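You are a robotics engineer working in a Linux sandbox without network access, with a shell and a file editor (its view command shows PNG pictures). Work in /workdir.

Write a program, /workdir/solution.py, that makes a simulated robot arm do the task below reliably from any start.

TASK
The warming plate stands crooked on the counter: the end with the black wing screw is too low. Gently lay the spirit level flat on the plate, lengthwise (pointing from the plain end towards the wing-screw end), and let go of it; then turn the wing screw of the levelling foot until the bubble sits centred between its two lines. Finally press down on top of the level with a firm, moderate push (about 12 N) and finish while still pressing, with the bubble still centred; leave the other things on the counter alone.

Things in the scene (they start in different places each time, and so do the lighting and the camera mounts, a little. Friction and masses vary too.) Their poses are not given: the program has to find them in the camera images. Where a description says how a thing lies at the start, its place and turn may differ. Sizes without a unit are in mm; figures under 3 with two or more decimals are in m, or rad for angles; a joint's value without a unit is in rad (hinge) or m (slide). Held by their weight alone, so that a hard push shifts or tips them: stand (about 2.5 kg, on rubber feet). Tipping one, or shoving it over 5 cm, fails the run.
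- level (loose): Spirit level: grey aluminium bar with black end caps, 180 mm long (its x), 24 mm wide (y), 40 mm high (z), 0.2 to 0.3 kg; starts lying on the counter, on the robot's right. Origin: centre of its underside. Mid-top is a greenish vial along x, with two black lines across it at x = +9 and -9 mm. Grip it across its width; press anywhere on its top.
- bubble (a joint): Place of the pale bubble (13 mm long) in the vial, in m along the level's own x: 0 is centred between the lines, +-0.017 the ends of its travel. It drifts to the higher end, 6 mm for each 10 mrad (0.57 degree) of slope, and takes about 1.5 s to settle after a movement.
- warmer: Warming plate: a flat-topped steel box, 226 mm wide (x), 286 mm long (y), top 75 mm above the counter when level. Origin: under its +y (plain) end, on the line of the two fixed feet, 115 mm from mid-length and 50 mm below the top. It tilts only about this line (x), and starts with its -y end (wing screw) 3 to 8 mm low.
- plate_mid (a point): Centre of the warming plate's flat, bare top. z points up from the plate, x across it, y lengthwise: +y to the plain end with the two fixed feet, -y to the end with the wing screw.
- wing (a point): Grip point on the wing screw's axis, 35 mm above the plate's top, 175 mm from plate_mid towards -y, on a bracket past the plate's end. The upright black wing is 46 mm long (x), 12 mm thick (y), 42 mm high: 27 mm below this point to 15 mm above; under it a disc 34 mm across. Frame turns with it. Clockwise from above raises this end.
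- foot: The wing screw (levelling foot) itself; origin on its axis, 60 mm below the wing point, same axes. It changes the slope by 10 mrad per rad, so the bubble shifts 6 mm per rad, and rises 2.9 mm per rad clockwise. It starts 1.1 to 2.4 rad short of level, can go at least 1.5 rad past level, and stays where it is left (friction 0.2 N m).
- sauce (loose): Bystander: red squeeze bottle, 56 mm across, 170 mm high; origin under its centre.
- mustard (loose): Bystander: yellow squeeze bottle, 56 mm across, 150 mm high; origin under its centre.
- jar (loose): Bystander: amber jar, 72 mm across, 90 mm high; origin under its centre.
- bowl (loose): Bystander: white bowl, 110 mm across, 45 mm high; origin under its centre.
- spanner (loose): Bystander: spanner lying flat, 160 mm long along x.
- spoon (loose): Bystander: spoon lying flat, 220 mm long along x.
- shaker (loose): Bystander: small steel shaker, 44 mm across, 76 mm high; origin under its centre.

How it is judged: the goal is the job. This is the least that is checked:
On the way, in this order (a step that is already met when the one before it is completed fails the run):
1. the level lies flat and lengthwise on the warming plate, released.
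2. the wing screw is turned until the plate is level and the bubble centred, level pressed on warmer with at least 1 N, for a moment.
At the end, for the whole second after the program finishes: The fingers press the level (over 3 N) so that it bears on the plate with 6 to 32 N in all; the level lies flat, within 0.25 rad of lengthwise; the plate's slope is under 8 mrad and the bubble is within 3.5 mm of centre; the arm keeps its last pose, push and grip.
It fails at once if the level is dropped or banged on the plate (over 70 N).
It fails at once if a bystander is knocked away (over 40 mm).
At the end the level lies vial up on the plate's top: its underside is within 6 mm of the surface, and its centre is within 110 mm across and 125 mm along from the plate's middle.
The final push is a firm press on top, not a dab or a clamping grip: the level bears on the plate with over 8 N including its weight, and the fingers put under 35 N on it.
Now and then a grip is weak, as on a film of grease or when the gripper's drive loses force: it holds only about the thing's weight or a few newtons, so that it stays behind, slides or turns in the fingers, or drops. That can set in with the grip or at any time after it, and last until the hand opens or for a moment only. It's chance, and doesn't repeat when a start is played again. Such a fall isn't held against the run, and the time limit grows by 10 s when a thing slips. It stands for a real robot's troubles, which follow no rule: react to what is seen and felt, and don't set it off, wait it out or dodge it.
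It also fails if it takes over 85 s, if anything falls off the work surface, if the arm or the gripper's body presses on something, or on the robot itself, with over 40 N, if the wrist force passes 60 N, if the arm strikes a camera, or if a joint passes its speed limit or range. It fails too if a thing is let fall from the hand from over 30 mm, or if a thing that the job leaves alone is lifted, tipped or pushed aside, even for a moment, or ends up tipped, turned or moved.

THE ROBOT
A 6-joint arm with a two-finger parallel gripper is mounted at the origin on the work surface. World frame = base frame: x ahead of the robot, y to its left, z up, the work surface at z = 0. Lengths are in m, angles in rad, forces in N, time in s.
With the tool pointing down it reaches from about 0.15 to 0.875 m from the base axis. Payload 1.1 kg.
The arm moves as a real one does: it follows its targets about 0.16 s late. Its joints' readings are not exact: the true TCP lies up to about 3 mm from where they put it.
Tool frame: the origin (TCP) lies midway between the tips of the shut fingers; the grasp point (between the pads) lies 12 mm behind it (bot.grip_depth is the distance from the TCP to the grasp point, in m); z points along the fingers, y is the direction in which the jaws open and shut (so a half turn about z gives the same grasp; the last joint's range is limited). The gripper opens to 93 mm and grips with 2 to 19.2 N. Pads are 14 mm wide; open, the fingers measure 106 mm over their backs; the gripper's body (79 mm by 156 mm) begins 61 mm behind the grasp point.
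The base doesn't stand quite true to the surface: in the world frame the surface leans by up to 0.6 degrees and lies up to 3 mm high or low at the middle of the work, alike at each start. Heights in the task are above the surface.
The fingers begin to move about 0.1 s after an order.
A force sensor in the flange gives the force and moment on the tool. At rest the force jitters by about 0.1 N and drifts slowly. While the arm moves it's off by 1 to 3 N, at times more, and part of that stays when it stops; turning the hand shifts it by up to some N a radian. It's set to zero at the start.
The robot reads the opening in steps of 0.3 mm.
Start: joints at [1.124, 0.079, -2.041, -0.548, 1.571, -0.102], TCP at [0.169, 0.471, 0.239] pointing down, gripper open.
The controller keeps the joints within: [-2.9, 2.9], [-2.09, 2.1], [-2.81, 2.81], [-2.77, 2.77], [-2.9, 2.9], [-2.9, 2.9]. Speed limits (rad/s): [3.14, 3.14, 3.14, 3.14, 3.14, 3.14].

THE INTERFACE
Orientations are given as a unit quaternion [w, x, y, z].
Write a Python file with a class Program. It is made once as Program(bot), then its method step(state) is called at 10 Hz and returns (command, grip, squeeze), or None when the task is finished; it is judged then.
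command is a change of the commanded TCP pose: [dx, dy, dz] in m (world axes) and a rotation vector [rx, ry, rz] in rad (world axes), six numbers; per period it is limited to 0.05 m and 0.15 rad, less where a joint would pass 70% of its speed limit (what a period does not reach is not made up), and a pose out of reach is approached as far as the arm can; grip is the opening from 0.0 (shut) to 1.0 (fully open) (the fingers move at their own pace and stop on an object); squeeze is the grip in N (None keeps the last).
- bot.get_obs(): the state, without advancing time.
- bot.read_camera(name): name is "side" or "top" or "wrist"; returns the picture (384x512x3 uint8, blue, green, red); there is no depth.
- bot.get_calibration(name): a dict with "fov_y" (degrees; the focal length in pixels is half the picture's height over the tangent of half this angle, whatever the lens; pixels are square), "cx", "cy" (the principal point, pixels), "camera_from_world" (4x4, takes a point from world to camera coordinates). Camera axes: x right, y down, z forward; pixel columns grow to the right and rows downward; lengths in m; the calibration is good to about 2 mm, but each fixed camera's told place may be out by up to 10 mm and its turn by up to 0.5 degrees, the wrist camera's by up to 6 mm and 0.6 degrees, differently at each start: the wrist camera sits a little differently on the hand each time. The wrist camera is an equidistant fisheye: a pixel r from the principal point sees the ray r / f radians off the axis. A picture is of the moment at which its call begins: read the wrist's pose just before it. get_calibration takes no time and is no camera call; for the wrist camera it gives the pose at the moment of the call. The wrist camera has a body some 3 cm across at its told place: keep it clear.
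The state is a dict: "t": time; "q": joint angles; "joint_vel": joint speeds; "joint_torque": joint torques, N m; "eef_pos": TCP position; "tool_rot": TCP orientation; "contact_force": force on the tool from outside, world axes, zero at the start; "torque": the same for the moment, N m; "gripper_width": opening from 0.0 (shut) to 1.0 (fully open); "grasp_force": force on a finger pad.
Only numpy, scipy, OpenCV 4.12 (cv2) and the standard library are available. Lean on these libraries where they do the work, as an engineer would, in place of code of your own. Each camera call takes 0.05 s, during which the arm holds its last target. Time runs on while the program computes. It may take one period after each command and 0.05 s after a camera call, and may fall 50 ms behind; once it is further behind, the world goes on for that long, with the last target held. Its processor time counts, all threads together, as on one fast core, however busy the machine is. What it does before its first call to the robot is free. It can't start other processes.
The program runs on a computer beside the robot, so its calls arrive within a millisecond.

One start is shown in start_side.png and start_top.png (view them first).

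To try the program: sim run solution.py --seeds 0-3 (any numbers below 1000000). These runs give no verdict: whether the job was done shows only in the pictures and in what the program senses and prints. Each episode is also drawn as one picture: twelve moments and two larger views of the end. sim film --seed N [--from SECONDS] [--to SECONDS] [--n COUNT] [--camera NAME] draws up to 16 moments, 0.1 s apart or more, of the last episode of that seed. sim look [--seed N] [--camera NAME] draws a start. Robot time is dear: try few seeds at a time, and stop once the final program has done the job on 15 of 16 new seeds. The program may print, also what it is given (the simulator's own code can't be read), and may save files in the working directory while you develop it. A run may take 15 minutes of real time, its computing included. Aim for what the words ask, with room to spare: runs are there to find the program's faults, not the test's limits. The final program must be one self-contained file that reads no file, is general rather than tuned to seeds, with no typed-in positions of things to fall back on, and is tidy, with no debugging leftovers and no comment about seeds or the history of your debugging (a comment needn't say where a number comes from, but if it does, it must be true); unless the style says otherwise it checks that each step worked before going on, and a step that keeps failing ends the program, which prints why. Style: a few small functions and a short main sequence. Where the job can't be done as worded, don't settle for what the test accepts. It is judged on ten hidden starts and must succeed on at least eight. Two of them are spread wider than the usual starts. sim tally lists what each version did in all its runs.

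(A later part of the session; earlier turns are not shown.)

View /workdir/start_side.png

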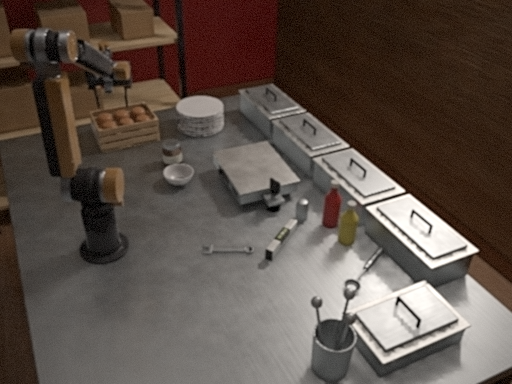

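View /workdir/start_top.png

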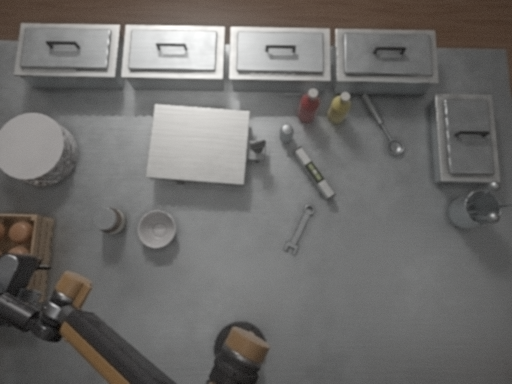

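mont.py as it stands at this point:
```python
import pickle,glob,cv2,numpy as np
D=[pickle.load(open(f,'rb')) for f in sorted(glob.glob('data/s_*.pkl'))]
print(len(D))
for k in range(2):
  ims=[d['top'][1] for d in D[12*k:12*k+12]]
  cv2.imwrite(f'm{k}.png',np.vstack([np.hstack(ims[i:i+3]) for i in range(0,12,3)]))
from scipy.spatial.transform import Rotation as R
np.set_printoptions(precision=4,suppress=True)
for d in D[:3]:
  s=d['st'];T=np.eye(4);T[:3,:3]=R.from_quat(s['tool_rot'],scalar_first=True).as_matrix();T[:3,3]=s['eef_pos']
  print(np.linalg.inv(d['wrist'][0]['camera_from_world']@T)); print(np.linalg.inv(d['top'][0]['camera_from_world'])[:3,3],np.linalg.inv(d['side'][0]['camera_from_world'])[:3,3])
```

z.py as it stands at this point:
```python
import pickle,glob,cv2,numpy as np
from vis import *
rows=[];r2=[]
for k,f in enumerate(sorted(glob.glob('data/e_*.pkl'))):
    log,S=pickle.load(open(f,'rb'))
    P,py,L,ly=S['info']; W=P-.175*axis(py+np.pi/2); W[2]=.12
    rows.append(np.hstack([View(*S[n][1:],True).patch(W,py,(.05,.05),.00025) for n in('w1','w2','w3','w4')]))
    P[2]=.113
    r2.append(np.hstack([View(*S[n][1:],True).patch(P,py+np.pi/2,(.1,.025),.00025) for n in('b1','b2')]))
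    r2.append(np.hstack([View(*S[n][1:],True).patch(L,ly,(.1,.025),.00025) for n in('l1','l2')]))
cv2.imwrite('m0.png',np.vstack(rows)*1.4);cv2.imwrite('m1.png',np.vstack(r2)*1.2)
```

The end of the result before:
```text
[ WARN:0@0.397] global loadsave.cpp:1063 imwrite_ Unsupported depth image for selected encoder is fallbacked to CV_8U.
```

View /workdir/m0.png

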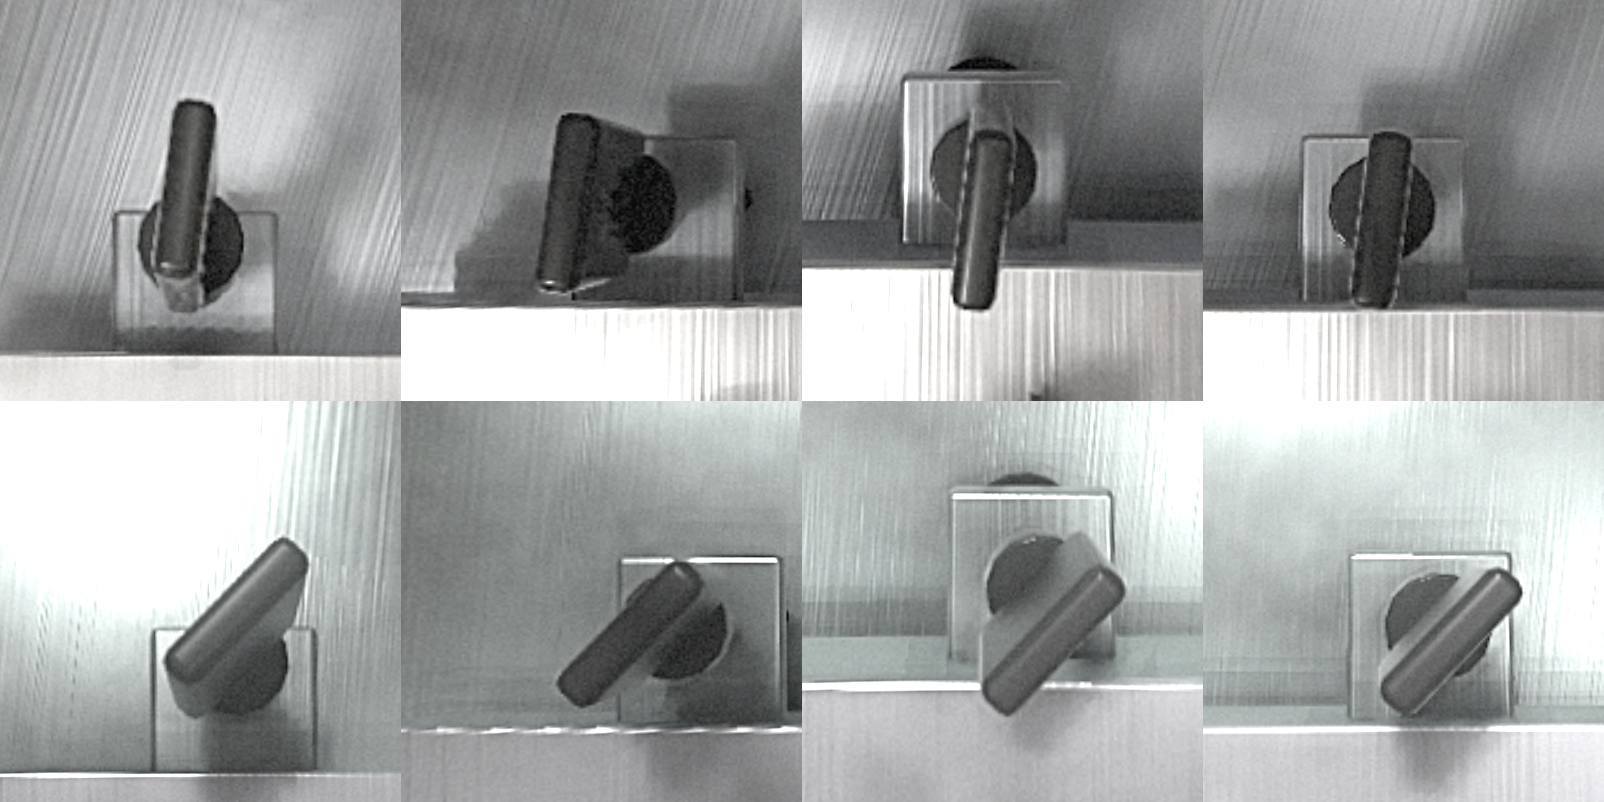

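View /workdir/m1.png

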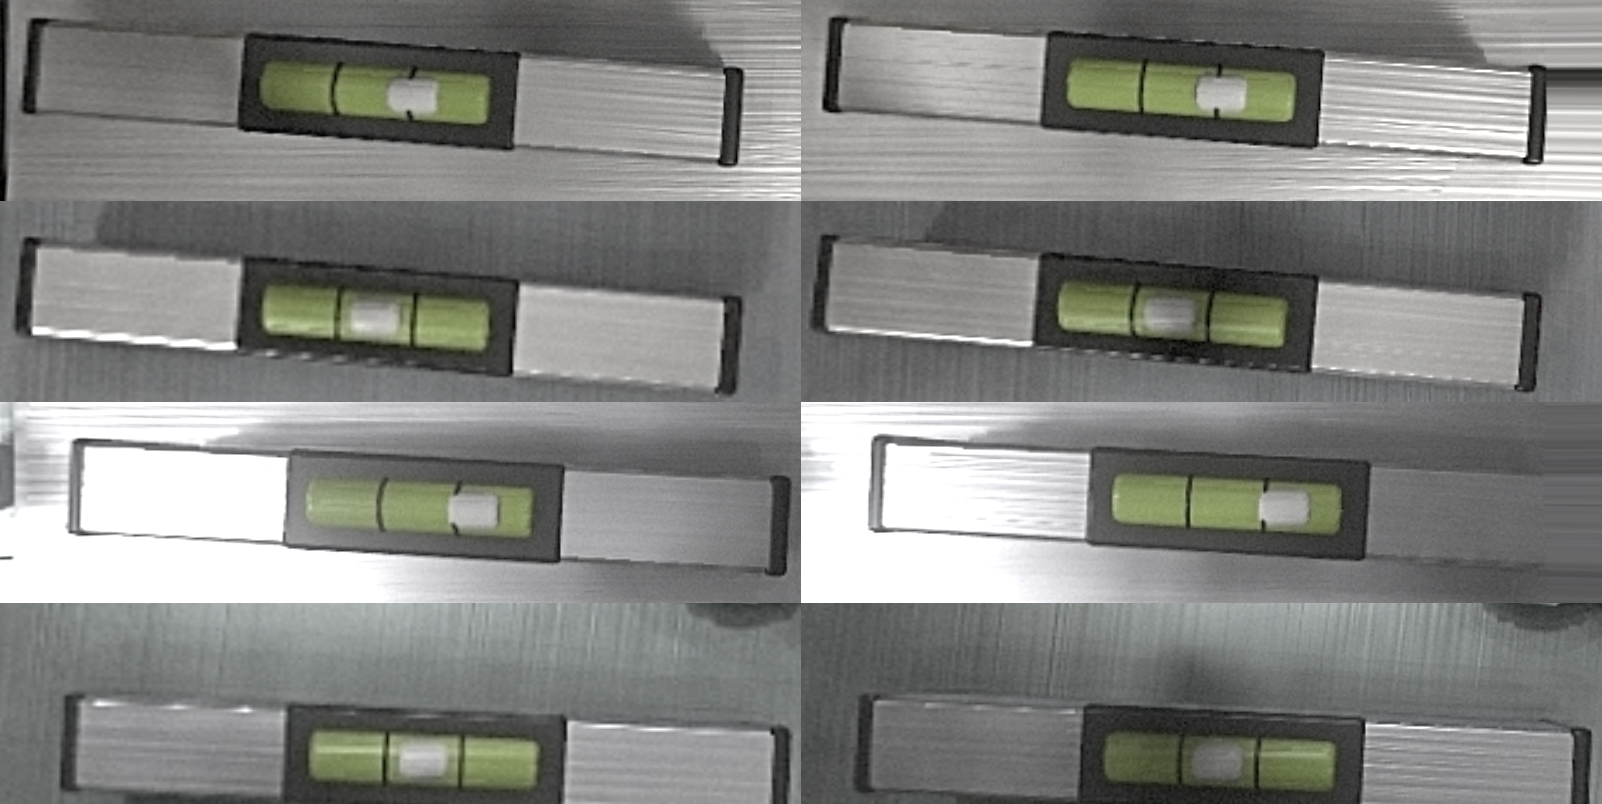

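```bash
cd /workdir; cat > solution.py <<'E'
"""Level a warming plate: lay the spirit level on it, turn the wing screw, press on the level."""
from typing import NamedTuple

import cv2
import numpy as np
from scipy.spatial.transform import Rotation

# The things (m, rad).
PLATE_HALF = (0.113, 0.143)
PLATE_TOP = 0.072             # mid-plate, while the screw end is still low
LEVEL_WIDTH, LEVEL_HEIGHT = 0.024, 0.040
VIAL_LENGTH, VIAL_WIDTH = 0.056, 0.012
BUBBLE_LENGTH, LINE_OFFSET = 0.013, 0.009
WING_FROM_MID, WING_TOP, WING_HEIGHT = 0.175, 0.048, 0.042
WING_LENGTH, WING_THICKNESS, DISC_RADIUS = 0.046, 0.012, 0.017
BUBBLE_PER_RAD, RISE_PER_RAD, LEAN_PER_RAD = 0.006, 0.0029, 0.00085
BOTTLE_RADIUS = 0.028

# The robot.
PERIOD = 0.1
JAW_SPAN = 0.093
BODY_HALF = (0.040, 0.078)
CAMERA_RADIUS = 0.025         # with its mount
WRIST_RANGE = 2.65            # of the last joint, short of its limit
SQUEEZE = 19.0

# The plan.
TRAVEL_Z = 0.205              # fingertips and a held level clear the bottles
LOOK_HEIGHT = 0.090           # fingertips above the plate for close looks
GRIP_HEIGHT = 0.015           # fingertips above the level's underside
CENTRED = 0.0012
PUSH = 12.0
UP = np.array([0.0, 0.0, 1.0])


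class Failure(Exception):
    """A step that could not be made to work."""


class Pose(NamedTuple):
    pos: np.ndarray
    yaw: float


def axis(yaw):
    return np.array([np.cos(yaw), np.sin(yaw), 0.0])


def turned(vector, yaw):
    return Rotation.from_euler("z", yaw).apply(vector)


def at_height(pos, z):
    return np.array([pos[0], pos[1], z])


def nearest_half_turn(yaw, near):
    """The one of yaw + k * pi that is closest to near."""
    return yaw + np.pi * round((near - yaw) / np.pi)


def gap(a, b):
    return np.hypot(*(a - b)[:2])


# ---------------------------------------------------------------- vision

class View:
    """One picture with its calibration; shift corrects the camera's told place."""

    def __init__(self, bot, name, shift=np.zeros(3)):
        calibration = bot.get_calibration(name)
        self.image = bot.read_camera(name)
        self.fisheye = name == "wrist"
        matrix = np.asarray(calibration["camera_from_world"])
        self.rot = matrix[:3, :3]
        self.eye = shift - self.rot.T @ matrix[:3, 3]
        self.focal = self.image.shape[0] / 2 / np.tan(np.radians(calibration["fov_y"]) / 2)
        self.principal = np.array([calibration["cx"], calibration["cy"]])

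    def project(self, points):
        p = (points - self.eye) @ self.rot.T
        if not self.fisheye:
            return self.principal + self.focal * p[..., :2] / p[..., 2:]
        r = np.hypot(p[..., :1], p[..., 1:2]) + 1e-12
        return self.principal + self.focal * np.arctan2(r, p[..., 2:]) * p[..., :2] / r

    def patch(self, pose, half, res):
        """The level plane through pose as seen from straight above, columns along its yaw."""
        u, v = (np.arange(-round(h / res), round(h / res) + 1) * res for h in half)
        points = pose.pos + u[:, None] * axis(pose.yaw) + v[:, None, None] * axis(pose.yaw + np.pi / 2)
        pixels = self.project(points).astype(np.float32)
        return cv2.remap(self.image, pixels, None, cv2.INTER_LINEAR,
                         borderMode=cv2.BORDER_REPLICATE).astype(np.float32)


def patch_point(pose, shape, res, col, row):
    """World point of a cell in a patch centred on pose."""
    return pose.pos + turned([(col - shape[1] // 2) * res, (row - shape[0] // 2) * res, 0], pose.yaw)


def shifted(image, cols, rows):
    return np.roll(image, (-rows, -cols), (0, 1))


def log_grey(patch):
    return np.log(cv2.cvtColor(patch, cv2.COLOR_BGR2GRAY) + 10)


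def best_pose(score_map, centre, yaws, res):
    """(score, pose) of the highest cell over the score maps of all yaws."""
    found = []
    for yaw in yaws:
        scores = score_map(Pose(centre, yaw))
        _, score, _, cell = cv2.minMaxLoc(scores)
        found.append((score, Pose(patch_point(Pose(centre, yaw), scores.shape, res, *cell), yaw)))
    return max(found, key=lambda item: item[0])


def find_plate(view):
    """The bare rectangle of the plate's size; its yaw points to the plain end."""
    res = 0.003
    across, along = (round(h / res) for h in PLATE_HALF)

    def score_map(pose):
        grey = log_grey(view.patch(pose, (0.44, 0.36), res))
        du = np.minimum(np.abs(cv2.blur(shifted(grey, 1, 0) - shifted(grey, -1, 0), (1, 11))), 0.12)
        dv = np.minimum(np.abs(cv2.blur(shifted(grey, 0, 1) - shifted(grey, 0, -1), (11, 1))), 0.12)
        ends = np.sqrt(np.abs(cv2.blur(du, (1, 2 * across - 9))))
        sides = np.sqrt(np.abs(cv2.blur(dv, (2 * along - 9, 1))))
        clutter = cv2.blur(du + dv, (2 * along - 11, 2 * across - 11))
        scores = (shifted(ends, along, 0) + shifted(ends, -along, 0)
                  + shifted(sides, 0, across) + shifted(sides, 0, -across) - 8 * clutter)
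        return scores[across:-across, along:-along]

    ahead = np.array([0.52, 0.1, PLATE_TOP])
    score, plate = best_pose(score_map, ahead, np.pi / 2 + np.arange(-0.8, 0.8, 0.02), res)
    return plate if score > 0.7 else None


def greenness(patch):
    blue, green, red = cv2.split(patch)
    return np.maximum(green - blue - 2 * np.maximum(red - green, 0), 0) / (green + 20)


def find_level(view):
    """Rough pose of the level's top from afar: a green streak in a dark frame on a lighter bar."""
    res = 0.003

    def score_map(pose):
        patch = view.patch(pose, (0.56, 0.56), res)
        green = cv2.blur(greenness(patch), (17, 3))
        streak = green - np.maximum(shifted(green, 0, 5), shifted(green, 0, -5))
        grey = log_grey(patch)
        bar, rim = cv2.blur(grey, (13, 5)), cv2.blur(grey, (19, 1))
        frame = (np.minimum(shifted(bar, 20, 0), shifted(bar, -20, 0))
                 - np.maximum(shifted(rim, 0, 3), shifted(rim, 0, -3)))
        return np.maximum(streak, 0) * np.clip(frame, 0, 0.5)

    ahead = np.array([0.45, -0.1, LEVEL_HEIGHT])
    score, level = best_pose(score_map, ahead, np.arange(-np.pi / 2, np.pi / 2, 0.1), res)
    return level if score > 0.004 else None


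def find_bottles(view):
    """Places of the tall red and yellow bottles."""
    res, pose = 0.004, Pose(np.array([0.6, -0.2, 0.07]), 0.0)
    hsv = cv2.cvtColor(view.patch(pose, (0.24, 0.36), res), cv2.COLOR_BGR2HSV)
    hue, vivid = hsv[..., 0], hsv[..., 1] > 0.4
    places = []
    for mask in (vivid & ((hue < 10) | (hue > 340)), vivid & (hue > 35) & (hue < 68)):
        count, _, stats, centres = cv2.connectedComponentsWithStats(mask.astype(np.uint8))
        places += [patch_point(pose, mask.shape, res, *centres[i])
                   for i in range(1, count) if stats[i, cv2.CC_STAT_AREA] > 100]
    return places


def find_vial(view, near, reach=0.09):
    """Pose of the vial in a close view, taken to lie at near's height, or None."""
    res = 0.0007
    green = cv2.GaussianBlur(greenness(view.patch(near, (reach, reach), res)), (0, 0), 1.0)
    mask = cv2.morphologyEx((green > 0.2).astype(np.uint8), cv2.MORPH_OPEN, np.ones((5, 5), np.uint8))
    joined = cv2.dilate(mask, cv2.getStructuringElement(cv2.MORPH_ELLIPSE, (29, 29)))
    count, labels = cv2.connectedComponents(joined)
    for label in range(1, count):
        cells = cv2.findNonZero(mask * (labels == label))
        centre, (length, width), angle = cv2.minAreaRect(cells)
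        if length < width:
            length, width, angle = width, length, angle + 90
        if abs(length * res / VIAL_LENGTH - 1) < 0.15 and abs(width * res / VIAL_WIDTH - 1) < 0.4:
            yaw = nearest_half_turn(near.yaw + np.radians(angle), near.yaw)
            return Pose(patch_point(near, mask.shape, res, *centre), yaw)
    return None


def read_bubble(view, vial):
    """The bubble's distance from midway between the lines, along the vial's yaw, or None."""
    res = 0.00025
    patch = view.patch(vial, (VIAL_LENGTH / 2, 0.005), res)
    x = (np.arange(patch.shape[1]) - patch.shape[1] // 2) * res
    blue, green, _ = np.median(patch[7:-7], axis=0).T
    pale = np.clip(blue / (green + 5), 0, 0.85)
    pale = np.convolve(pale - np.median(pale), np.ones(round(BUBBLE_LENGTH / res) | 1), "same")
    peak = np.maximum(pale - 0.7 * pale.max(), 0)
    if pale.max() * res / BUBBLE_LENGTH < 0.1:
        return None
    brightness = patch[..., 1].mean(axis=0)[None]
    line = cv2.GaussianBlur(cv2.morphologyEx(brightness, cv2.MORPH_BLACKHAT, np.ones((1, 13))), (0, 0), 2)[0]
    pair = np.interp(x - LINE_OFFSET, x, line) + np.interp(x + LINE_OFFSET, x, line)
    middle = x[np.argmax(pair * (np.abs(x) < 0.003))]
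    return np.average(x, weights=peak) - middle


def outline_score(patch, res, points, normals, margin):
    """For each placing of an outline, how clearly it is darker inside than outside (up to 1)."""
    grey = cv2.GaussianBlur(log_grey(patch), (0, 0), 0.7)
    du, dv = shifted(grey, 1, 0) - shifted(grey, -1, 0), shifted(grey, 0, 1) - shifted(grey, 0, -1)
    rows, cols = grey.shape
    total = 0
    for (u, v), normal in zip(np.round(np.array(points) / res).astype(int), normals):
        window = np.s_[margin + v:rows - margin + v, margin + u:cols - margin + u]
        total = total + np.tanh(4 * (normal[0] * du[window] + normal[1] * dv[window]))
    return total.astype(np.float32) / len(points)


def find_wing(view, near, reach):
    """Pose of the wing's top from the outlines of that top and of the disc below, or None."""
    res, margin = 0.0007, 36
    half = (reach + margin * res,) * 2
    long, thick = WING_LENGTH / 2 - 0.0005, WING_THICKNESS / 2 - 0.0004
    top = [((u, s * thick), (0, s)) for s in (-1, 1) for u in np.linspace(-0.019, 0.019, 12)]
    top += [((s * long, v), (s, 0)) for s in (-1, 1) for v in np.linspace(-0.003, 0.003, 5)]
    rays = [s * axis(a)[:2] for s in (-1, 1) for a in np.linspace(0.7, np.pi - 0.7, 8)]
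    disc = [(DISC_RADIUS * ray, ray) for ray in rays]

    def score_map(pose):
        below = Pose(pose.pos - WING_HEIGHT * UP, pose.yaw)
        return (0.75 * outline_score(view.patch(pose, half, res), res, *zip(*top), margin)
                + 0.25 * outline_score(view.patch(below, half, res), res, *zip(*disc), margin))

    _, rough = best_pose(score_map, near, np.arange(0, np.pi, 0.07), res)
    score, wing = best_pose(score_map, rough.pos, rough.yaw + np.linspace(-0.06, 0.06, 7), res)
    return wing if score > 0.3 else None


# ---------------------------------------------------------------- motion

class Arm:
    """The downward-pointing hand. Its motions are generators of one command per period."""

    def __init__(self, bot):
        self.bot = bot
        self.state = bot.get_obs()
        self.pos = np.array(self.state["eef_pos"])
        self.rot = Rotation.from_quat(self.state["tool_rot"], scalar_first=True)
        tool_x = self.rot.apply([1, 0, 0])
        self.yaw = np.arctan2(tool_x[1], tool_x[0])
        self.opening = JAW_SPAN
        eye = np.linalg.inv(bot.get_calibration("wrist")["camera_from_world"])[:3, 3]
        self.camera_arm = turned(at_height(eye - self.pos, 0), -self.yaw)
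        self.camera_error = np.zeros(3)
        self.force_offset = np.zeros(3)

    @property
    def width(self):
        return self.state["gripper_width"] * JAW_SPAN

    @property
    def force(self):
        """Wrist force without the sensor's offset, which turns with the hand."""
        return self.state["contact_force"] - turned(self.force_offset, self.actual_yaw)

    @property
    def actual_yaw(self):
        actual = Rotation.from_quat(self.state["tool_rot"], scalar_first=True)
        return self.yaw + (actual * self.rot.inv()).as_rotvec()[2]

    @property
    def neutral_yaw(self):
        """The yaw at which the last joint is at mid-range."""
        return self.actual_yaw + self.state["q"][5]

    def aim(self, pos, yaw):
        rot = Rotation.from_euler("xz", [np.pi, yaw])
        command = np.r_[pos - self.pos, (rot * self.rot.inv()).as_rotvec()]
        self.pos, self.yaw, self.rot = pos, yaw, rot
        return command

    def wait(self, seconds):
        for _ in range(round(seconds / PERIOD)):
            yield np.zeros(6)

    def move(self, pos, yaw=None, speed=0.35):
        """A straight move with a smooth start and stop; speed is the peak."""
        start, start_yaw = self.pos, self.yaw
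        turn = 0.0 if yaw is None else yaw - start_yaw
        for share in ramp(max(np.linalg.norm(pos - start) / speed, abs(turn) / 1.4)):
            yield self.aim(start + share * (pos - start), start_yaw + share * turn)

    def rise(self, z):
        yield from self.move(at_height(self.pos, z), speed=0.2)

    def jaws(self, opening):
        self.opening = opening
        yield from self.wait(0.6)

    def mean_force(self, seconds=0.4):
        samples = []
        for command in self.wait(seconds):
            yield command
            samples.append(self.force)
        return np.mean(samples, axis=0)

    def lower_until(self, force_z, floor, speed):
        """Go down until the wrist feels force_z (True) or the fingertips reach floor (False)."""
        while self.force[2] < force_z:
            if self.pos[2] <= floor:
                return False
            yield self.aim(self.pos - speed * PERIOD * UP, self.yaw)
        return True

    def view(self):
        return View(self.bot, "wrist", turned(self.camera_error, self.yaw))

    def look_down_on(self, point, z, yaw):
        """Bring the wrist camera straight above point, fingertips at z, and take a picture."""
        yield from self.move(at_height(point - turned(self.camera_arm, yaw), z), yaw)
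        yield from self.wait(0.4)
        self.pos = np.array(self.state["eef_pos"])
        return self.view()


def ramp(seconds_at_peak_speed):
    steps = max(3, int(np.ceil(seconds_at_peak_speed * np.pi / 2 / PERIOD)))
    return (1 - np.cos(np.pi * np.arange(1, steps + 1) / steps)) / 2


# ---------------------------------------------------------------- the steps

def survey(arm):
    """Find the plate, the level and the bottles in the top picture."""
    for _ in range(3):
        view = View(arm.bot, "top")
        plate, level = find_plate(view), find_level(view)
        if plate and level:
            return plate, level, find_bottles(view)
        yield from arm.wait(0.1)
    raise Failure("the plate and the level are not both visible from above")


def plan_grip(arm, level, bottles):
    """The most central grip on the level that keeps the hand's body and camera off the bottles."""
    def room(grip):
        gaps = [0.02]
        for bottle in bottles:
            local = turned(at_height(bottle - grip.pos, 0), -grip.yaw)
            gaps.append(np.linalg.norm(np.maximum(np.abs(local[:2]) - BODY_HALF, 0)) - BOTTLE_RADIUS)
            gaps.append(gap(local, arm.camera_arm) - CAMERA_RADIUS - BOTTLE_RADIUS)
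        return min(gaps)

    bearing = np.arctan2(level.pos[1], level.pos[0])
    outward = nearest_half_turn(level.yaw, bearing)
    yaws = [yaw for yaw in (outward, outward - np.pi, outward + np.pi) if abs(yaw - bearing) < WRIST_RANGE]
    return max((Pose(level.pos + slide * axis(outward), yaw)
                for slide in (0, -0.01, 0.01, -0.02, 0.02) for yaw in yaws), key=room)


def pick_up(arm, level, bottles):
    """Grip the level across its middle; True if it is between the pads."""
    grip = plan_grip(arm, level, bottles)
    arm.opening = 0.058
    yield from arm.move(at_height(grip.pos, TRAVEL_Z), grip.yaw)
    yield from arm.move(at_height(grip.pos, level.pos[2] - LEVEL_HEIGHT + GRIP_HEIGHT), speed=0.18)
    yield from arm.wait(0.2)
    yield from arm.jaws(0.0)
    return holds_level(arm)


def holds_level(arm):
    return abs(arm.width - LEVEL_WIDTH) < 0.004


def set_down(arm, surface):
    """Lower the level until the surface bears it, let go and back off; returns the height met."""
    yield from arm.wait(0.2)
    hanging = (yield from arm.mean_force(0.2))[2]
    yield from arm.lower_until(hanging + 3.0, surface + GRIP_HEIGHT + 0.022, 0.06)
    yield from arm.lower_until(hanging + 4.0, surface + 0.005, 0.012)
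    met = arm.state["eef_pos"][2] - GRIP_HEIGHT
    yield from arm.jaws(0.058)
    yield from arm.rise(surface + LOOK_HEIGHT)
    return met


def lies_right(level, plate):
    along, across, _ = turned(level.pos - plate.pos, -plate.yaw)
    skew = nearest_half_turn(level.yaw, plate.yaw) - plate.yaw
    return abs(along) < 0.04 and abs(across) < 0.06 and abs(skew) < 0.1


def lay_level(arm, plate, level, bottles):
    """Bring the level to the middle of the plate; returns the pose of its top there."""
    view = yield from arm.look_down_on(level.pos, TRAVEL_Z, plan_grip(arm, level, bottles).yaw)
    level = find_vial(view, level)
    if level is None:
        raise Failure("no vial where the level was seen")
    if not (yield from pick_up(arm, level, bottles)):
        raise Failure("grip")
    yield from arm.rise(TRAVEL_Z)
    yaw = nearest_half_turn(plate.yaw, arm.yaw)
    yield from arm.move(arm.pos, yaw)
    yield from arm.move(at_height(plate.pos, TRAVEL_Z), speed=0.3)
    yield from arm.rise(plate.pos[2] + 0.07)
    met = yield from set_down(arm, plate.pos[2])
    level = Pose(at_height(plate.pos, plate.pos[2] + LEVEL_HEIGHT), plate.yaw)
    view = yield from arm.look_down_on(level.pos, plate.pos[2] + LOOK_HEIGHT, arm.yaw)
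    level = find_vial(view, level)
    if level is None or not lies_right(level, plate):
        raise Failure("not laid")
    return level


def look_at_level(arm, level, yaw):
    """The level's pose and its settled bubble, from straight above."""
    view = yield from arm.look_down_on(level.pos, level.pos[2] - LEVEL_HEIGHT + LOOK_HEIGHT, yaw)
    last = None
    for _ in range(10):
        vial = find_vial(view, level, reach=0.05)
        bubble = read_bubble(view, vial) if vial else None
        if bubble is not None and last is not None and abs(bubble - last) < 0.0003:
            return vial, bubble
        last = bubble
        yield from arm.wait(0.3)
        view = arm.view()
    raise Failure("the bubble cannot be read")


def calibrate(arm, level):
    """Get the camera's mounting error and the force offset from two looks a quarter turn apart."""
    first_yaw = arm.yaw
    second_yaw = first_yaw - np.copysign(np.pi / 2, first_yaw - arm.neutral_yaw)
    places, forces = [], []
    for yaw in (first_yaw, second_yaw):
        seen, bubble = yield from look_at_level(arm, level, yaw)
        places.append(seen.pos)
        forces.append((yield from arm.mean_force(0.3)))
    change = np.column_stack([turned(e, second_yaw) - turned(e, first_yaw) for e in np.eye(3)[:2]])
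    arm.camera_error = np.append(np.linalg.solve(change[:2], (places[0] - places[1])[:2]), 0)
    arm.force_offset = np.append(np.linalg.solve(change[:2], (forces[1] - forces[0])[:2]), 0)
    if np.linalg.norm(arm.camera_error) > 0.015:
        raise Failure("the two looks at the level disagree")
    return Pose(seen.pos + turned(arm.camera_error, second_yaw), seen.yaw), bubble


def locate_wing(arm, wing, turn):
    """Look at the wing until two sightings agree; the yaw returned leaves the wrist room to turn."""
    yaw, reach = arm.yaw, 0.035
    for _ in range(5):
        if wing.yaw is not None:
            yaw = nearest_half_turn(wing.yaw, arm.neutral_yaw + turn / 2)
            yaw = np.clip(yaw, arm.neutral_yaw - WRIST_RANGE, arm.neutral_yaw + WRIST_RANGE)
        view = yield from arm.look_down_on(wing.pos, wing.pos[2] - WING_TOP + LOOK_HEIGHT, yaw)
        seen = find_wing(view, wing.pos, reach)
        if seen is None:
            wing, yaw = Pose(wing.pos, None), yaw - np.copysign(0.8, yaw - arm.neutral_yaw)
            continue
        seen = Pose(seen.pos, nearest_half_turn(seen.yaw, yaw))
        if wing.yaw is not None and gap(seen.pos, wing.pos) < 0.004 and abs(np.sin(seen.yaw - wing.yaw)) < 0.15:
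            if abs(seen.yaw - arm.neutral_yaw) > WRIST_RANGE:
                seen = Pose(seen.pos, nearest_half_turn(seen.yaw, arm.neutral_yaw))
            return seen
        wing = seen
    raise Failure("the wing screw cannot be located")


def turn_wing(arm, wing, turn, plate):
    """Turn the screw clockwise by turn, as far as wrist and grip allow; returns its new pose."""
    arm.opening = 0.040
    above = at_height(wing.pos, arm.pos[2])
    yield from arm.move(above, wing.yaw)
    yield from arm.move(wing.pos - 0.023 * UP, speed=0.1)
    yield from arm.wait(0.2)
    free = yield from arm.mean_force(0.3)
    yield from arm.jaws(0.0)
    turn = np.clip(turn, -WRIST_RANGE - arm.state["q"][5], WRIST_RANGE - arm.state["q"][5])
    drift = RISE_PER_RAD * UP + LEAN_PER_RAD * axis(plate.yaw)
    for share in np.r_[ramp(abs(turn) / 1.0), 1, 1, 1]:
        load = arm.force - free
        if abs(arm.width - WING_THICKNESS) > 0.005 or np.linalg.norm(load) > 25:
            print("the grip on the wing does not hold; letting go")
            break
        give = 0.00008 * (load - np.clip(load, -2.0, 2.0))
        yaw = wing.yaw - share * turn
        yield arm.aim(arm.pos + give + (arm.yaw - yaw) * drift, yaw)
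    yield from arm.jaws(0.040)
    wing = Pose(wing.pos + (wing.yaw - arm.yaw) * drift, arm.yaw)
    yield from arm.rise(wing.pos[2] - WING_TOP + LOOK_HEIGHT)
    return wing


def centre_bubble(arm, plate, level, bubble):
    """Turn the screw by what the bubble shows until it is centred; returns the level's pose."""
    wing = Pose(plate.pos - WING_FROM_MID * axis(plate.yaw) + WING_TOP * UP, None)
    for _ in range(5):
        turn = bubble / BUBBLE_PER_RAD
        wing = yield from locate_wing(arm, wing, turn)
        wing = yield from turn_wing(arm, wing, turn, plate)
        level, bubble = yield from look_at_level(arm, level, arm.yaw)
        print(f"bubble at {bubble * 1000:+.1f} mm")
        if abs(bubble) < CENTRED:
            return level
    raise Failure("the bubble does not come to the centre")


def press(arm, level):
    """Push on the level's top beside the vial with shut fingers, and check the bubble once more."""
    yaw = nearest_half_turn(level.yaw, (arm.yaw + arm.neutral_yaw) / 2)
    spot = level.pos - 0.045 * axis(yaw)
    arm.opening = 0.0
    yield from arm.move(at_height(spot, arm.pos[2]), yaw)
    yield from arm.move(spot + 0.015 * UP, speed=0.1)
    yield from arm.wait(0.3)
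    free = (yield from arm.mean_force(0.5))[2]
    if not (yield from arm.lower_until(free + 2.5, spot[2] - 0.012, 0.008)):
        raise Failure("the fingers do not meet the level")
    steady = 0
    for _ in range(50):
        error = PUSH - (arm.force[2] - free)
        steady = steady + 1 if abs(error) < 1.0 else 0
        if steady == 8:
            break
        yield arm.aim(arm.pos - np.clip(0.00004 * error, -0.0004, 0.0004) * UP, yaw)
    else:
        raise Failure("the push does not settle")
    view = arm.view()
    vial = find_vial(view, level, reach=0.05)
    bubble = read_bubble(view, vial) if vial else None
    if bubble is None or abs(bubble) > 2 * CENTRED:
        raise Failure("the bubble is not seen centred under the push")
    print(f"pressing with {PUSH - error:.1f} N, bubble at {bubble * 1000:+.1f} mm")


def job(arm):
    plate, level, bottles = yield from survey(arm)
    level = yield from lay_level(arm, plate, level, bottles)
    level, bubble = yield from calibrate(arm, level)
    level = yield from centre_bubble(arm, plate, level, bubble)
    yield from press(arm, level)


class Program:
    def __init__(self, bot):
        self.arm = Arm(bot)
        self.job = job(self.arm)

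    def step(self, state):
        self.arm.state = state
        try:
            return next(self.job), self.arm.opening / JAW_SPAN, SQUEEZE
        except StopIteration:
            return None
        except Failure as failure:
            print(f"stopped: {failure}")
            return None
E
cat > hook.py <<'E'

import pickle as _pk, time as _tm
np.set_printoptions(precision=4,suppress=True,linewidth=170)
_LOG={'st':[],'calls':[]}; _A=[]
def _wrapf(n):
    f=globals()[n]
    def g(*a,**k):
        r=f(*a,**k); _LOG['calls'].append((n,_A[0].state['t'],dict(vars(a[0])),a[1:],k,r))
        if VERB: print(f"  {_A[0].state['t']:.1f} {n}",r)
        return r
    globals()[n]=g
def _wrapg(n):
    f=globals()[n]
    def g(*a,**k):
        t=_A[0].state['t']; _LOG.setdefault('ph',[]).append((t,n)); r=yield from f(*a,**k)
        print(f"{t:.1f}-{_A[0].state['t']:.1f} {n}",r if VERB else '', _A[0].camera_error if n=='calibrate' else ''); _LOG['ph'].append((_A[0].state['t'],'/'+n)); return r
    globals()[n]=g
VERB=int('@VERB@')
for n in 'find_plate find_level find_bottles find_vial read_bubble find_wing'.split(): _wrapf(n)
for n in 'pick_up set_down lay_level calibrate locate_wing turn_wing press carry'.split():
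    if n in globals(): _wrapg(n)
def _plain(o):
    if isinstance(o,(tuple,list)): return [_plain(x) for x in o]
    if isinstance(o,dict): return {k:_plain(v) for k,v in o.items()}
    return o
_P=Program
class Program(_P):
    def __init__(s,bot):
        super().__init__(bot); _A[:]=[s.arm]; _LOG.clear(); _LOG.update(st=[],calls=[])
    def step(s,st):
        r=super().step(st)
        _LOG['st'].append(dict(st,cmd=s.arm.pos,yaw=s.arm.yaw,F=s.arm.force,open=s.arm.opening))
        #INJECT
        if r is None:
            fn=f'/workdir/data/r_{_tm.time():.2f}.pkl'; print(fn); _pk.dump(_plain(_LOG),open(fn,'wb'))
        return r
E
cat > mk.sh <<'E'
(cat solution.py; sed "s/@VERB@/${1:-0}/" hook.py) > dev.py
E
cat > off.py <<'E'
import pickle,glob,time,cv2,numpy as np, solution as S
np.set_printoptions(precision=3,suppress=True,linewidth=170)
class B:
    def __init__(s,c,i): s.c=c;s.i=i
    def get_calibration(s,n): return s.c
    def read_camera(s,n): return s.i
_bp=S.best_pose; SC=[]
def bp(*a):
    r=_bp(*a); SC.append(r[0]); return r
S.best_pose=bp
def mkview(d):
    v=S.View.__new__(S.View); v.__dict__.update(d); return v
if __name__=='__main__':
  class A: camera_arm=np.array([.066,-.006,0])
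  for f in sorted(glob.glob('data/s_*.pkl')):
    d=pickle.load(open(f,'rb')); v=S.View(B(*d['top']),'top'); t=time.process_time()
    P,L,b=S.find_plate(v),S.find_level(v),S.find_bottles(v); g=S.plan_grip(A,L,b)
    print(np.array(SC[-2:]),P.pos[:2],round(P.yaw,2),L.pos[:2],round(L.yaw,2),np.array(b)[:,:2].ravel(),(g.pos-L.pos)[:2],round(g.yaw-L.yaw,2),round(min(S.gap(x,L.pos) for x in b),3),round(time.process_time()-t,2))
  for f in sorted(glob.glob('data/e_*.pkl')):
    log,s=pickle.load(open(f,'rb')); P,py,L,ly=s['info']; W=P-.175*S.axis(py+np.pi/2); W[2]=.12; P[2]=.112
    V=lambda n:S.View(B(*s[n][1:]),'wrist')
    for n in 'w1 w2 w3 w4'.split(): t=time.process_time();print(S.find_wing(V(n),W,.035),SC[-1],time.process_time()-t)
    for n,p in (('l1',S.Pose(L,ly)),('l2',S.Pose(L,ly)),('b1',S.Pose(P,py+np.pi/2)),('b2',S.Pose(P,py+np.pi/2))):
        t=time.process_time();x=S.find_vial(V(n),p); print(x,x and S.read_bubble(V(n),x),time.process_time()-t)
E
python3 off.py
```

```text
[1.277 0.043] [0.528 0.181] 1.55 [ 0.465 -0.409] 0.03 [ 0.716 -0.154] [0. 0.] 0.0 0.358 0.73
[1.269 0.049] [0.487 0.195] 1.27 [ 0.485 -0.279] 0.03 [ 0.7   -0.288] [0. 0.] 0.0 0.215 0.58
[1.268 0.053] [0.513 0.21 ] 1.33 [ 0.627 -0.358] -0.27 [ 0.709 -0.201] [0. 0.] 0.0 0.177 0.57
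[1.11  0.049] [0.531 0.111] 1.71 [ 0.396 -0.22 ] -0.07 [ 0.718 -0.313] [0. 0.] 0.0 0.335 0.58
[1.074 0.047] [0.502 0.191] 1.77 [ 0.516 -0.297] 0.63 [ 0.689 -0.268] [0. 0.] 0.0 0.176 0.58
[1.311 0.057] [0.56  0.203] 1.71 [ 0.396 -0.313] 0.13 [ 0.701 -0.254] [0. 0.] 0.0 0.311 0.58
[1.263 0.047] [0.583 0.263] 1.41 [ 0.389 -0.356] 0.43 [ 0.717 -0.148] [0. 0.] 0.0 0.388 0.59
[1.293 0.053] [0.465 0.238] 1.81 [ 0.496 -0.371] -0.27 [ 0.695 -0.31 ] [0. 0.] 0.0 0.208 0.6
[1.295 0.051] [0.525 0.183] 1.73 [ 0.568 -0.209] -0.17 [ 0.7   -0.308] [0. 0.] 0.0 0.165 0.6
[1.189 0.041] [0.561 0.12 ] 1.63 [ 0.48  -0.332] 0.13 [ 0.713 -0.249] [0. 0.] 0.0 0.247 0.59
[1.307 0.048] [0.517 0.101] 1.35 [ 0.565 -0.264] 0.23 [ 0.691 -0.037] [0. 0.] 0.0 0.26 0.6
[1.28  0.029] [0.589 0.205] 1.79 [ 0.583 -0.224] -0.07 [ 0.709 -0.322] [0. 0.] 0.0 0.16 0.59
[1.274 0.04 ] [0.522 0.237] 1.29 [ 0.342 -0.367] -0.67 [ 0.715 -0.181] [0. 0.] 0.0 0.417 0.6
[1.016 0.039] [0.49  0.115] 1.57 [ 0.493 -0.316] -0.57 [ 0.714 -0.156] [0. 0.] 0.0 0.274 0.6
[1.285 0.048] [0.513 0.212] 1.79 [ 0.56  -0.378] -0.17 [ 0.71  -0.138] [0. 0.] 0.0 0.283 0.6
[1.199 0.036] [0.613 0.16 ] 1.47 [ 0.526 -0.379] -0.07 [ 0.702 -0.204] [0. 0.] 0.0 0.248 0.61
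Traceback (most recent call last):
  File "/workdir/off.py", line 18, in <module>
    print(np.array(SC[-2:]),P.pos[:2],round(P.yaw,2),L.pos[:2],round(L.yaw,2),np.array(b)[:,:2].ravel(),(g.pos-L.pos)[:2],round(g.yaw-L.yaw,2),round(min(S.gap(x,L.pos) for x in b),3),round(time.process_time()-t,2))
                                                                              ~~~~~~~~~~~^^^^^^
IndexError: too many indices for array: array is 1-dimensional, but 2 were indexed
```

```bash
cd /workdir; cat > z.py <<'E'
from off import *
ims=[]
for f in sorted(glob.glob('data/s_*.pkl'))[10:22]:
    d=pickle.load(open(f,'rb')); v=S.View(B(*d['top']),'top')
    p=v.patch(S.Pose(np.array([0.7, -0.2, 0.07]), 0.0),(.12,.25),.002); h=cv2.cvtColor(p,cv2.COLOR_BGR2HSV)
    ims.append(np.vstack([p,cv2.cvtColor(h[...,1]*400,cv2.COLOR_GRAY2BGR)]))
    m=(h[...,1]>.25)&(h[...,0]>25)&(h[...,0]<70); m2=(h[...,1]>.25)&((h[...,0]<15)|(h[...,0]>330))
    print(m.sum()/4,np.percentile(h[m][:,:2],[20,50,90],axis=0).T.ravel(),m2.sum()/4,np.percentile(h[m2][:,1],[20,50,90]))
cv2.imwrite('m0.png',np.hstack(ims))
E
python3 z.py
```

View /workdir/m0.png

```text
216.0 [53.    53.571 54.375  0.29   0.344  0.386] 232.5 [0.335 0.448 0.529]
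159.0 [48.947 49.787 50.819  0.279  0.347  0.406] 226.25 [0.324 0.405 0.573]
212.75 [51.628 52.8   53.571  0.291  0.342  0.383] 220.0 [0.333 0.417 0.528]
195.0 [43.256 44.348 45.6    0.299  0.35   0.399] 214.75 [0.308 0.393 0.528]
189.75 [38.824 40.    41.25   0.314  0.375  0.452] 219.5 [0.344 0.434 0.573]
211.5 [43.846 48.    50.588  0.296  0.354  0.44 ] 246.5 [0.333 0.418 0.587]
117.0 [46.452 48.    49.714  0.27   0.302  0.333] 133.0 [0.293 0.364 0.444]
196.0 [41.053 42.712 43.87   0.295  0.346  0.393] 254.5 [0.317 0.408 0.523]
217.25 [35.714 38.182 39.605  0.309  0.386  0.452] 239.0 [0.314 0.405 0.56 ]
212.5 [42.    43.369 44.516  0.298  0.36   0.411] 233.0 [0.327 0.413 0.56 ]
194.0 [46.667 47.586 48.541  0.297  0.354  0.399] 228.25 [0.344 0.444 0.534]
165.5 [35.294 37.143 39.597  0.286  0.34   0.394] 231.5 [0.312 0.398 0.527]
[ WARN:0@0.189] global loadsave.cpp:1063 imwrite_ Unsupported depth image for selected encoder is fallbacked to CV_8U.
```

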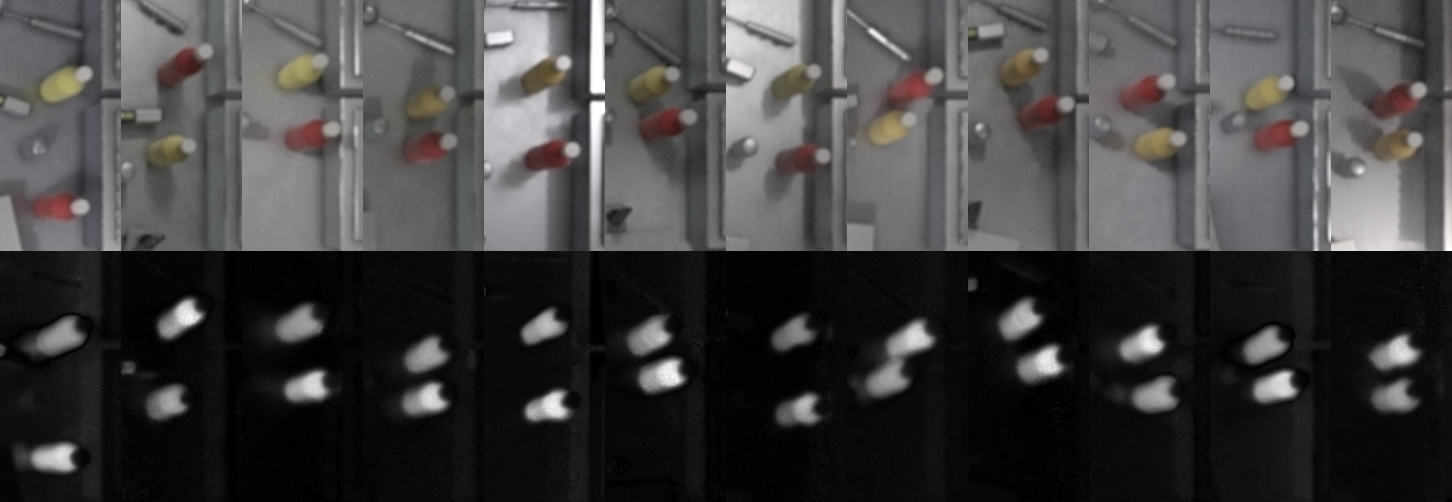

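```bash
cd /workdir; python3 - <<'E'
s=open('solution.py').read()
s=s.replace("[0.6, -0.2, 0.07]","[0.6, -0.2, 0.06]").replace("hsv[..., 1] > 0.4","hsv[..., 1] > 0.22").replace("(hue > 35) & (hue < 68)","(hue > 28) & (hue < 64)").replace("(hue < 10) | (hue > 340)","(hue < 15) | (hue > 335)").replace("CC_STAT_AREA] > 100","CC_STAT_AREA] > 70")
open('solution.py','w').write(s)
E
python3 off.py
```

```text
[1.277 0.043] [0.528 0.181] 1.55 [ 0.465 -0.409] 0.03 [ 0.718 -0.154  0.71  -0.31 ] [0. 0.] 0.0 0.264 0.75
[1.269 0.049] [0.487 0.195] 1.27 [ 0.485 -0.279] 0.03 [ 0.702 -0.29   0.726 -0.124] [0. 0.] 0.0 0.217 0.56
[1.268 0.053] [0.513 0.21 ] 1.33 [ 0.627 -0.358] -0.27 [ 0.71  -0.201  0.724 -0.284] [-0.019  0.005] 0.0 0.122 0.55
[1.11  0.049] [0.531 0.111] 1.71 [ 0.396 -0.22 ] -0.07 [ 0.72  -0.312  0.714 -0.176] [0. 0.] 0.0 0.321 0.57
[1.074 0.047] [0.502 0.191] 1.77 [ 0.516 -0.297] 0.63 [ 0.687 -0.268  0.721 -0.179] [0. 0.] 0.0 0.174 0.55
[1.311 0.057] [0.56  0.203] 1.71 [ 0.396 -0.313] 0.13 [ 0.702 -0.254  0.713 -0.155] [0. 0.] 0.0 0.312 0.56
[1.263 0.047] [0.583 0.263] 1.41 [ 0.389 -0.356] 0.43 [ 0.717 -0.147  0.706 -0.312] [0. 0.] 0.0 0.32 0.55
[1.293 0.053] [0.465 0.238] 1.81 [ 0.496 -0.371] -0.27 [ 0.695 -0.311  0.693 -0.133] [0. 0.] 0.0 0.208 0.57
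[1.295 0.051] [0.525 0.183] 1.73 [ 0.568 -0.209] -0.17 [ 0.697 -0.307  0.714 -0.163] [0. 0.] 0.0 0.153 0.56
[1.189 0.041] [0.561 0.12 ] 1.63 [ 0.48  -0.332] 0.13 [ 0.711 -0.248  0.728 -0.168] [0. 0.] 0.0 0.246 0.56
[1.307 0.048] [0.517 0.101] 1.35 [ 0.565 -0.264] 0.23 [ 0.692 -0.037  0.703 -0.281] [0. 0.] 0.0 0.138 0.55
[1.28  0.029] [0.589 0.205] 1.79 [ 0.583 -0.224] -0.07 [ 0.702 -0.318  0.676 -0.148] [-0.01   0.001] 0.0 0.12 0.56
[1.274 0.04 ] [0.522 0.237] 1.29 [ 0.342 -0.367] -0.67 [ 0.714 -0.18   0.697 -0.305] [0. 0.] 0.0 0.361 0.56
[1.016 0.039] [0.49  0.115] 1.57 [ 0.493 -0.316] -0.57 [ 0.708 -0.154  0.709 -0.243] [0. 0.] 0.0 0.228 0.56
[1.285 0.048] [0.513 0.212] 1.79 [ 0.56  -0.378] -0.17 [ 0.712 -0.139  0.7   -0.299] [0. 0.] 0.0 0.16 0.57
[1.199 0.036] [0.613 0.16 ] 1.47 [ 0.526 -0.379] -0.07 [ 0.698 -0.203  0.672 -0.28 ] [0. 0.] 0.0 0.176 0.56
[1.282 0.032] [0.494 0.154] 1.71 [ 0.564 -0.34 ] 0.33 [ 0.733 -0.133  0.718 -0.287] [0. 0.] 0.0 0.164 0.56
[1.281 0.038] [0.512 0.133] 1.63 [ 0.526 -0.244] -0.17 [ 0.708 -0.273  0.664 -0.195] [0. 0.] 0.0 0.146 0.57
[1.196 0.041] [0.544 0.145] 1.79 [ 0.58 -0.39] -0.17 [ 0.729 -0.226  0.686 -0.314] [0. 0.] 0.0 0.131 0.56
[1.311 0.028] [0.485 0.207] 1.59 [ 0.541 -0.408] 0.43 [ 0.689 -0.266  0.716 -0.162] [0. 0.] 0.0 0.205 0.57
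[1.262 0.051] [0.494 0.097] 1.31 [ 0.505 -0.257] 0.23 [ 0.714 -0.179  0.692 -0.262] [0. 0.] 0.0 0.187 0.55
[1.169 0.048] [0.549 0.192] 1.33 [ 0.441 -0.184] -0.07 [ 0.712 -0.247  0.711 -0.16 ] [0. 0.] 0.0 0.271 0.55
[1.168 0.045] [0.611 0.157] 1.67 [ 0.519 -0.408] 0.43 [ 0.726 -0.172  0.716 -0.291] [0. 0.] 0.0 0.23 0.55
[1.309 0.053] [0.472 0.17 ] 1.33 [ 0.455 -0.388] -0.67 [ 0.727 -0.188  0.683 -0.275] [0. 0.] 0.0 0.254 0.54
Pose(pos=array([0.43 , 0.027, 0.12 ]), yaw=np.float64(1.4000000000000001)) 0.858336865901947 0.18751467699999935
Pose(pos=array([0.427, 0.031, 0.12 ]), yaw=np.float64(1.4200000000000002)) 0.7012021541595459 0.18694520599999898
Pose(pos=array([0.432, 0.035, 0.12 ]), yaw=np.float64(1.3800000000000001)) 0.7507219910621643 0.19220210199999954
Pose(pos=array([0.431, 0.034, 0.12 ]), yaw=np.float64(1.4000000000000001)) 0.6892549395561218 0.19692654700000034
Pose(pos=array([ 0.478, -0.274,  0.04 ]), yaw=np.float64(0.03410546513866948)) -0.00039481051515024353 0.008779510000000101
Pose(pos=array([ 0.477, -0.275,  0.04 ]), yaw=np.float64(0.04153301309652206)) -0.00027285636327079455 0.007083599999999635
Pose(pos=array([0.486, 0.188, 0.112]), yaw=np.float64(1.3352231661850116)) 0.01063533491824646 0.006549339999999404
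Pose(pos=array([0.487, 0.189, 0.112]), yaw=np.float64(1.3332151385619027)) 0.010962466516751689 0.006643848999999591
Pose(pos=array([ 0.605, -0.013,  0.12 ]), yaw=np.float64(2.24)) 0.7219242453575134 0.2081741699999995
Pose(pos=array([ 0.604, -0.007,  0.12 ]), yaw=np.float64(2.24)) 0.7847611308097839 0.20029564200000038
Pose(pos=array([ 0.609, -0.006,  0.12 ]), yaw=np.float64(2.24)) 0.5733266472816467 0.19064225999999884
Pose(pos=array([ 0.609, -0.006,  0.12 ]), yaw=np.float64(2.2600000000000002)) 0.633930504322052 0.18938430899999936
Pose(pos=array([ 0.527, -0.366,  0.04 ]), yaw=np.float64(-0.0882687900453675)) 9.085091698164303e-05 0.007745837999999949
Pose(pos=array([ 0.526, -0.365,  0.04 ]), yaw=np.float64(-0.09377621134084058)) -0.0005411919114461627 0.006560797000000562
Pose(pos=array([0.613, 0.168, 0.112]), yaw=np.float64(1.5278771109565157)) 0.012299484748772568 0.006339816000000553
Pose(pos=array([0.614, 0.167, 0.112]), yaw=np.float64(1.5124389075977591)) 0.015065447853014946 0.006179984999999277
```

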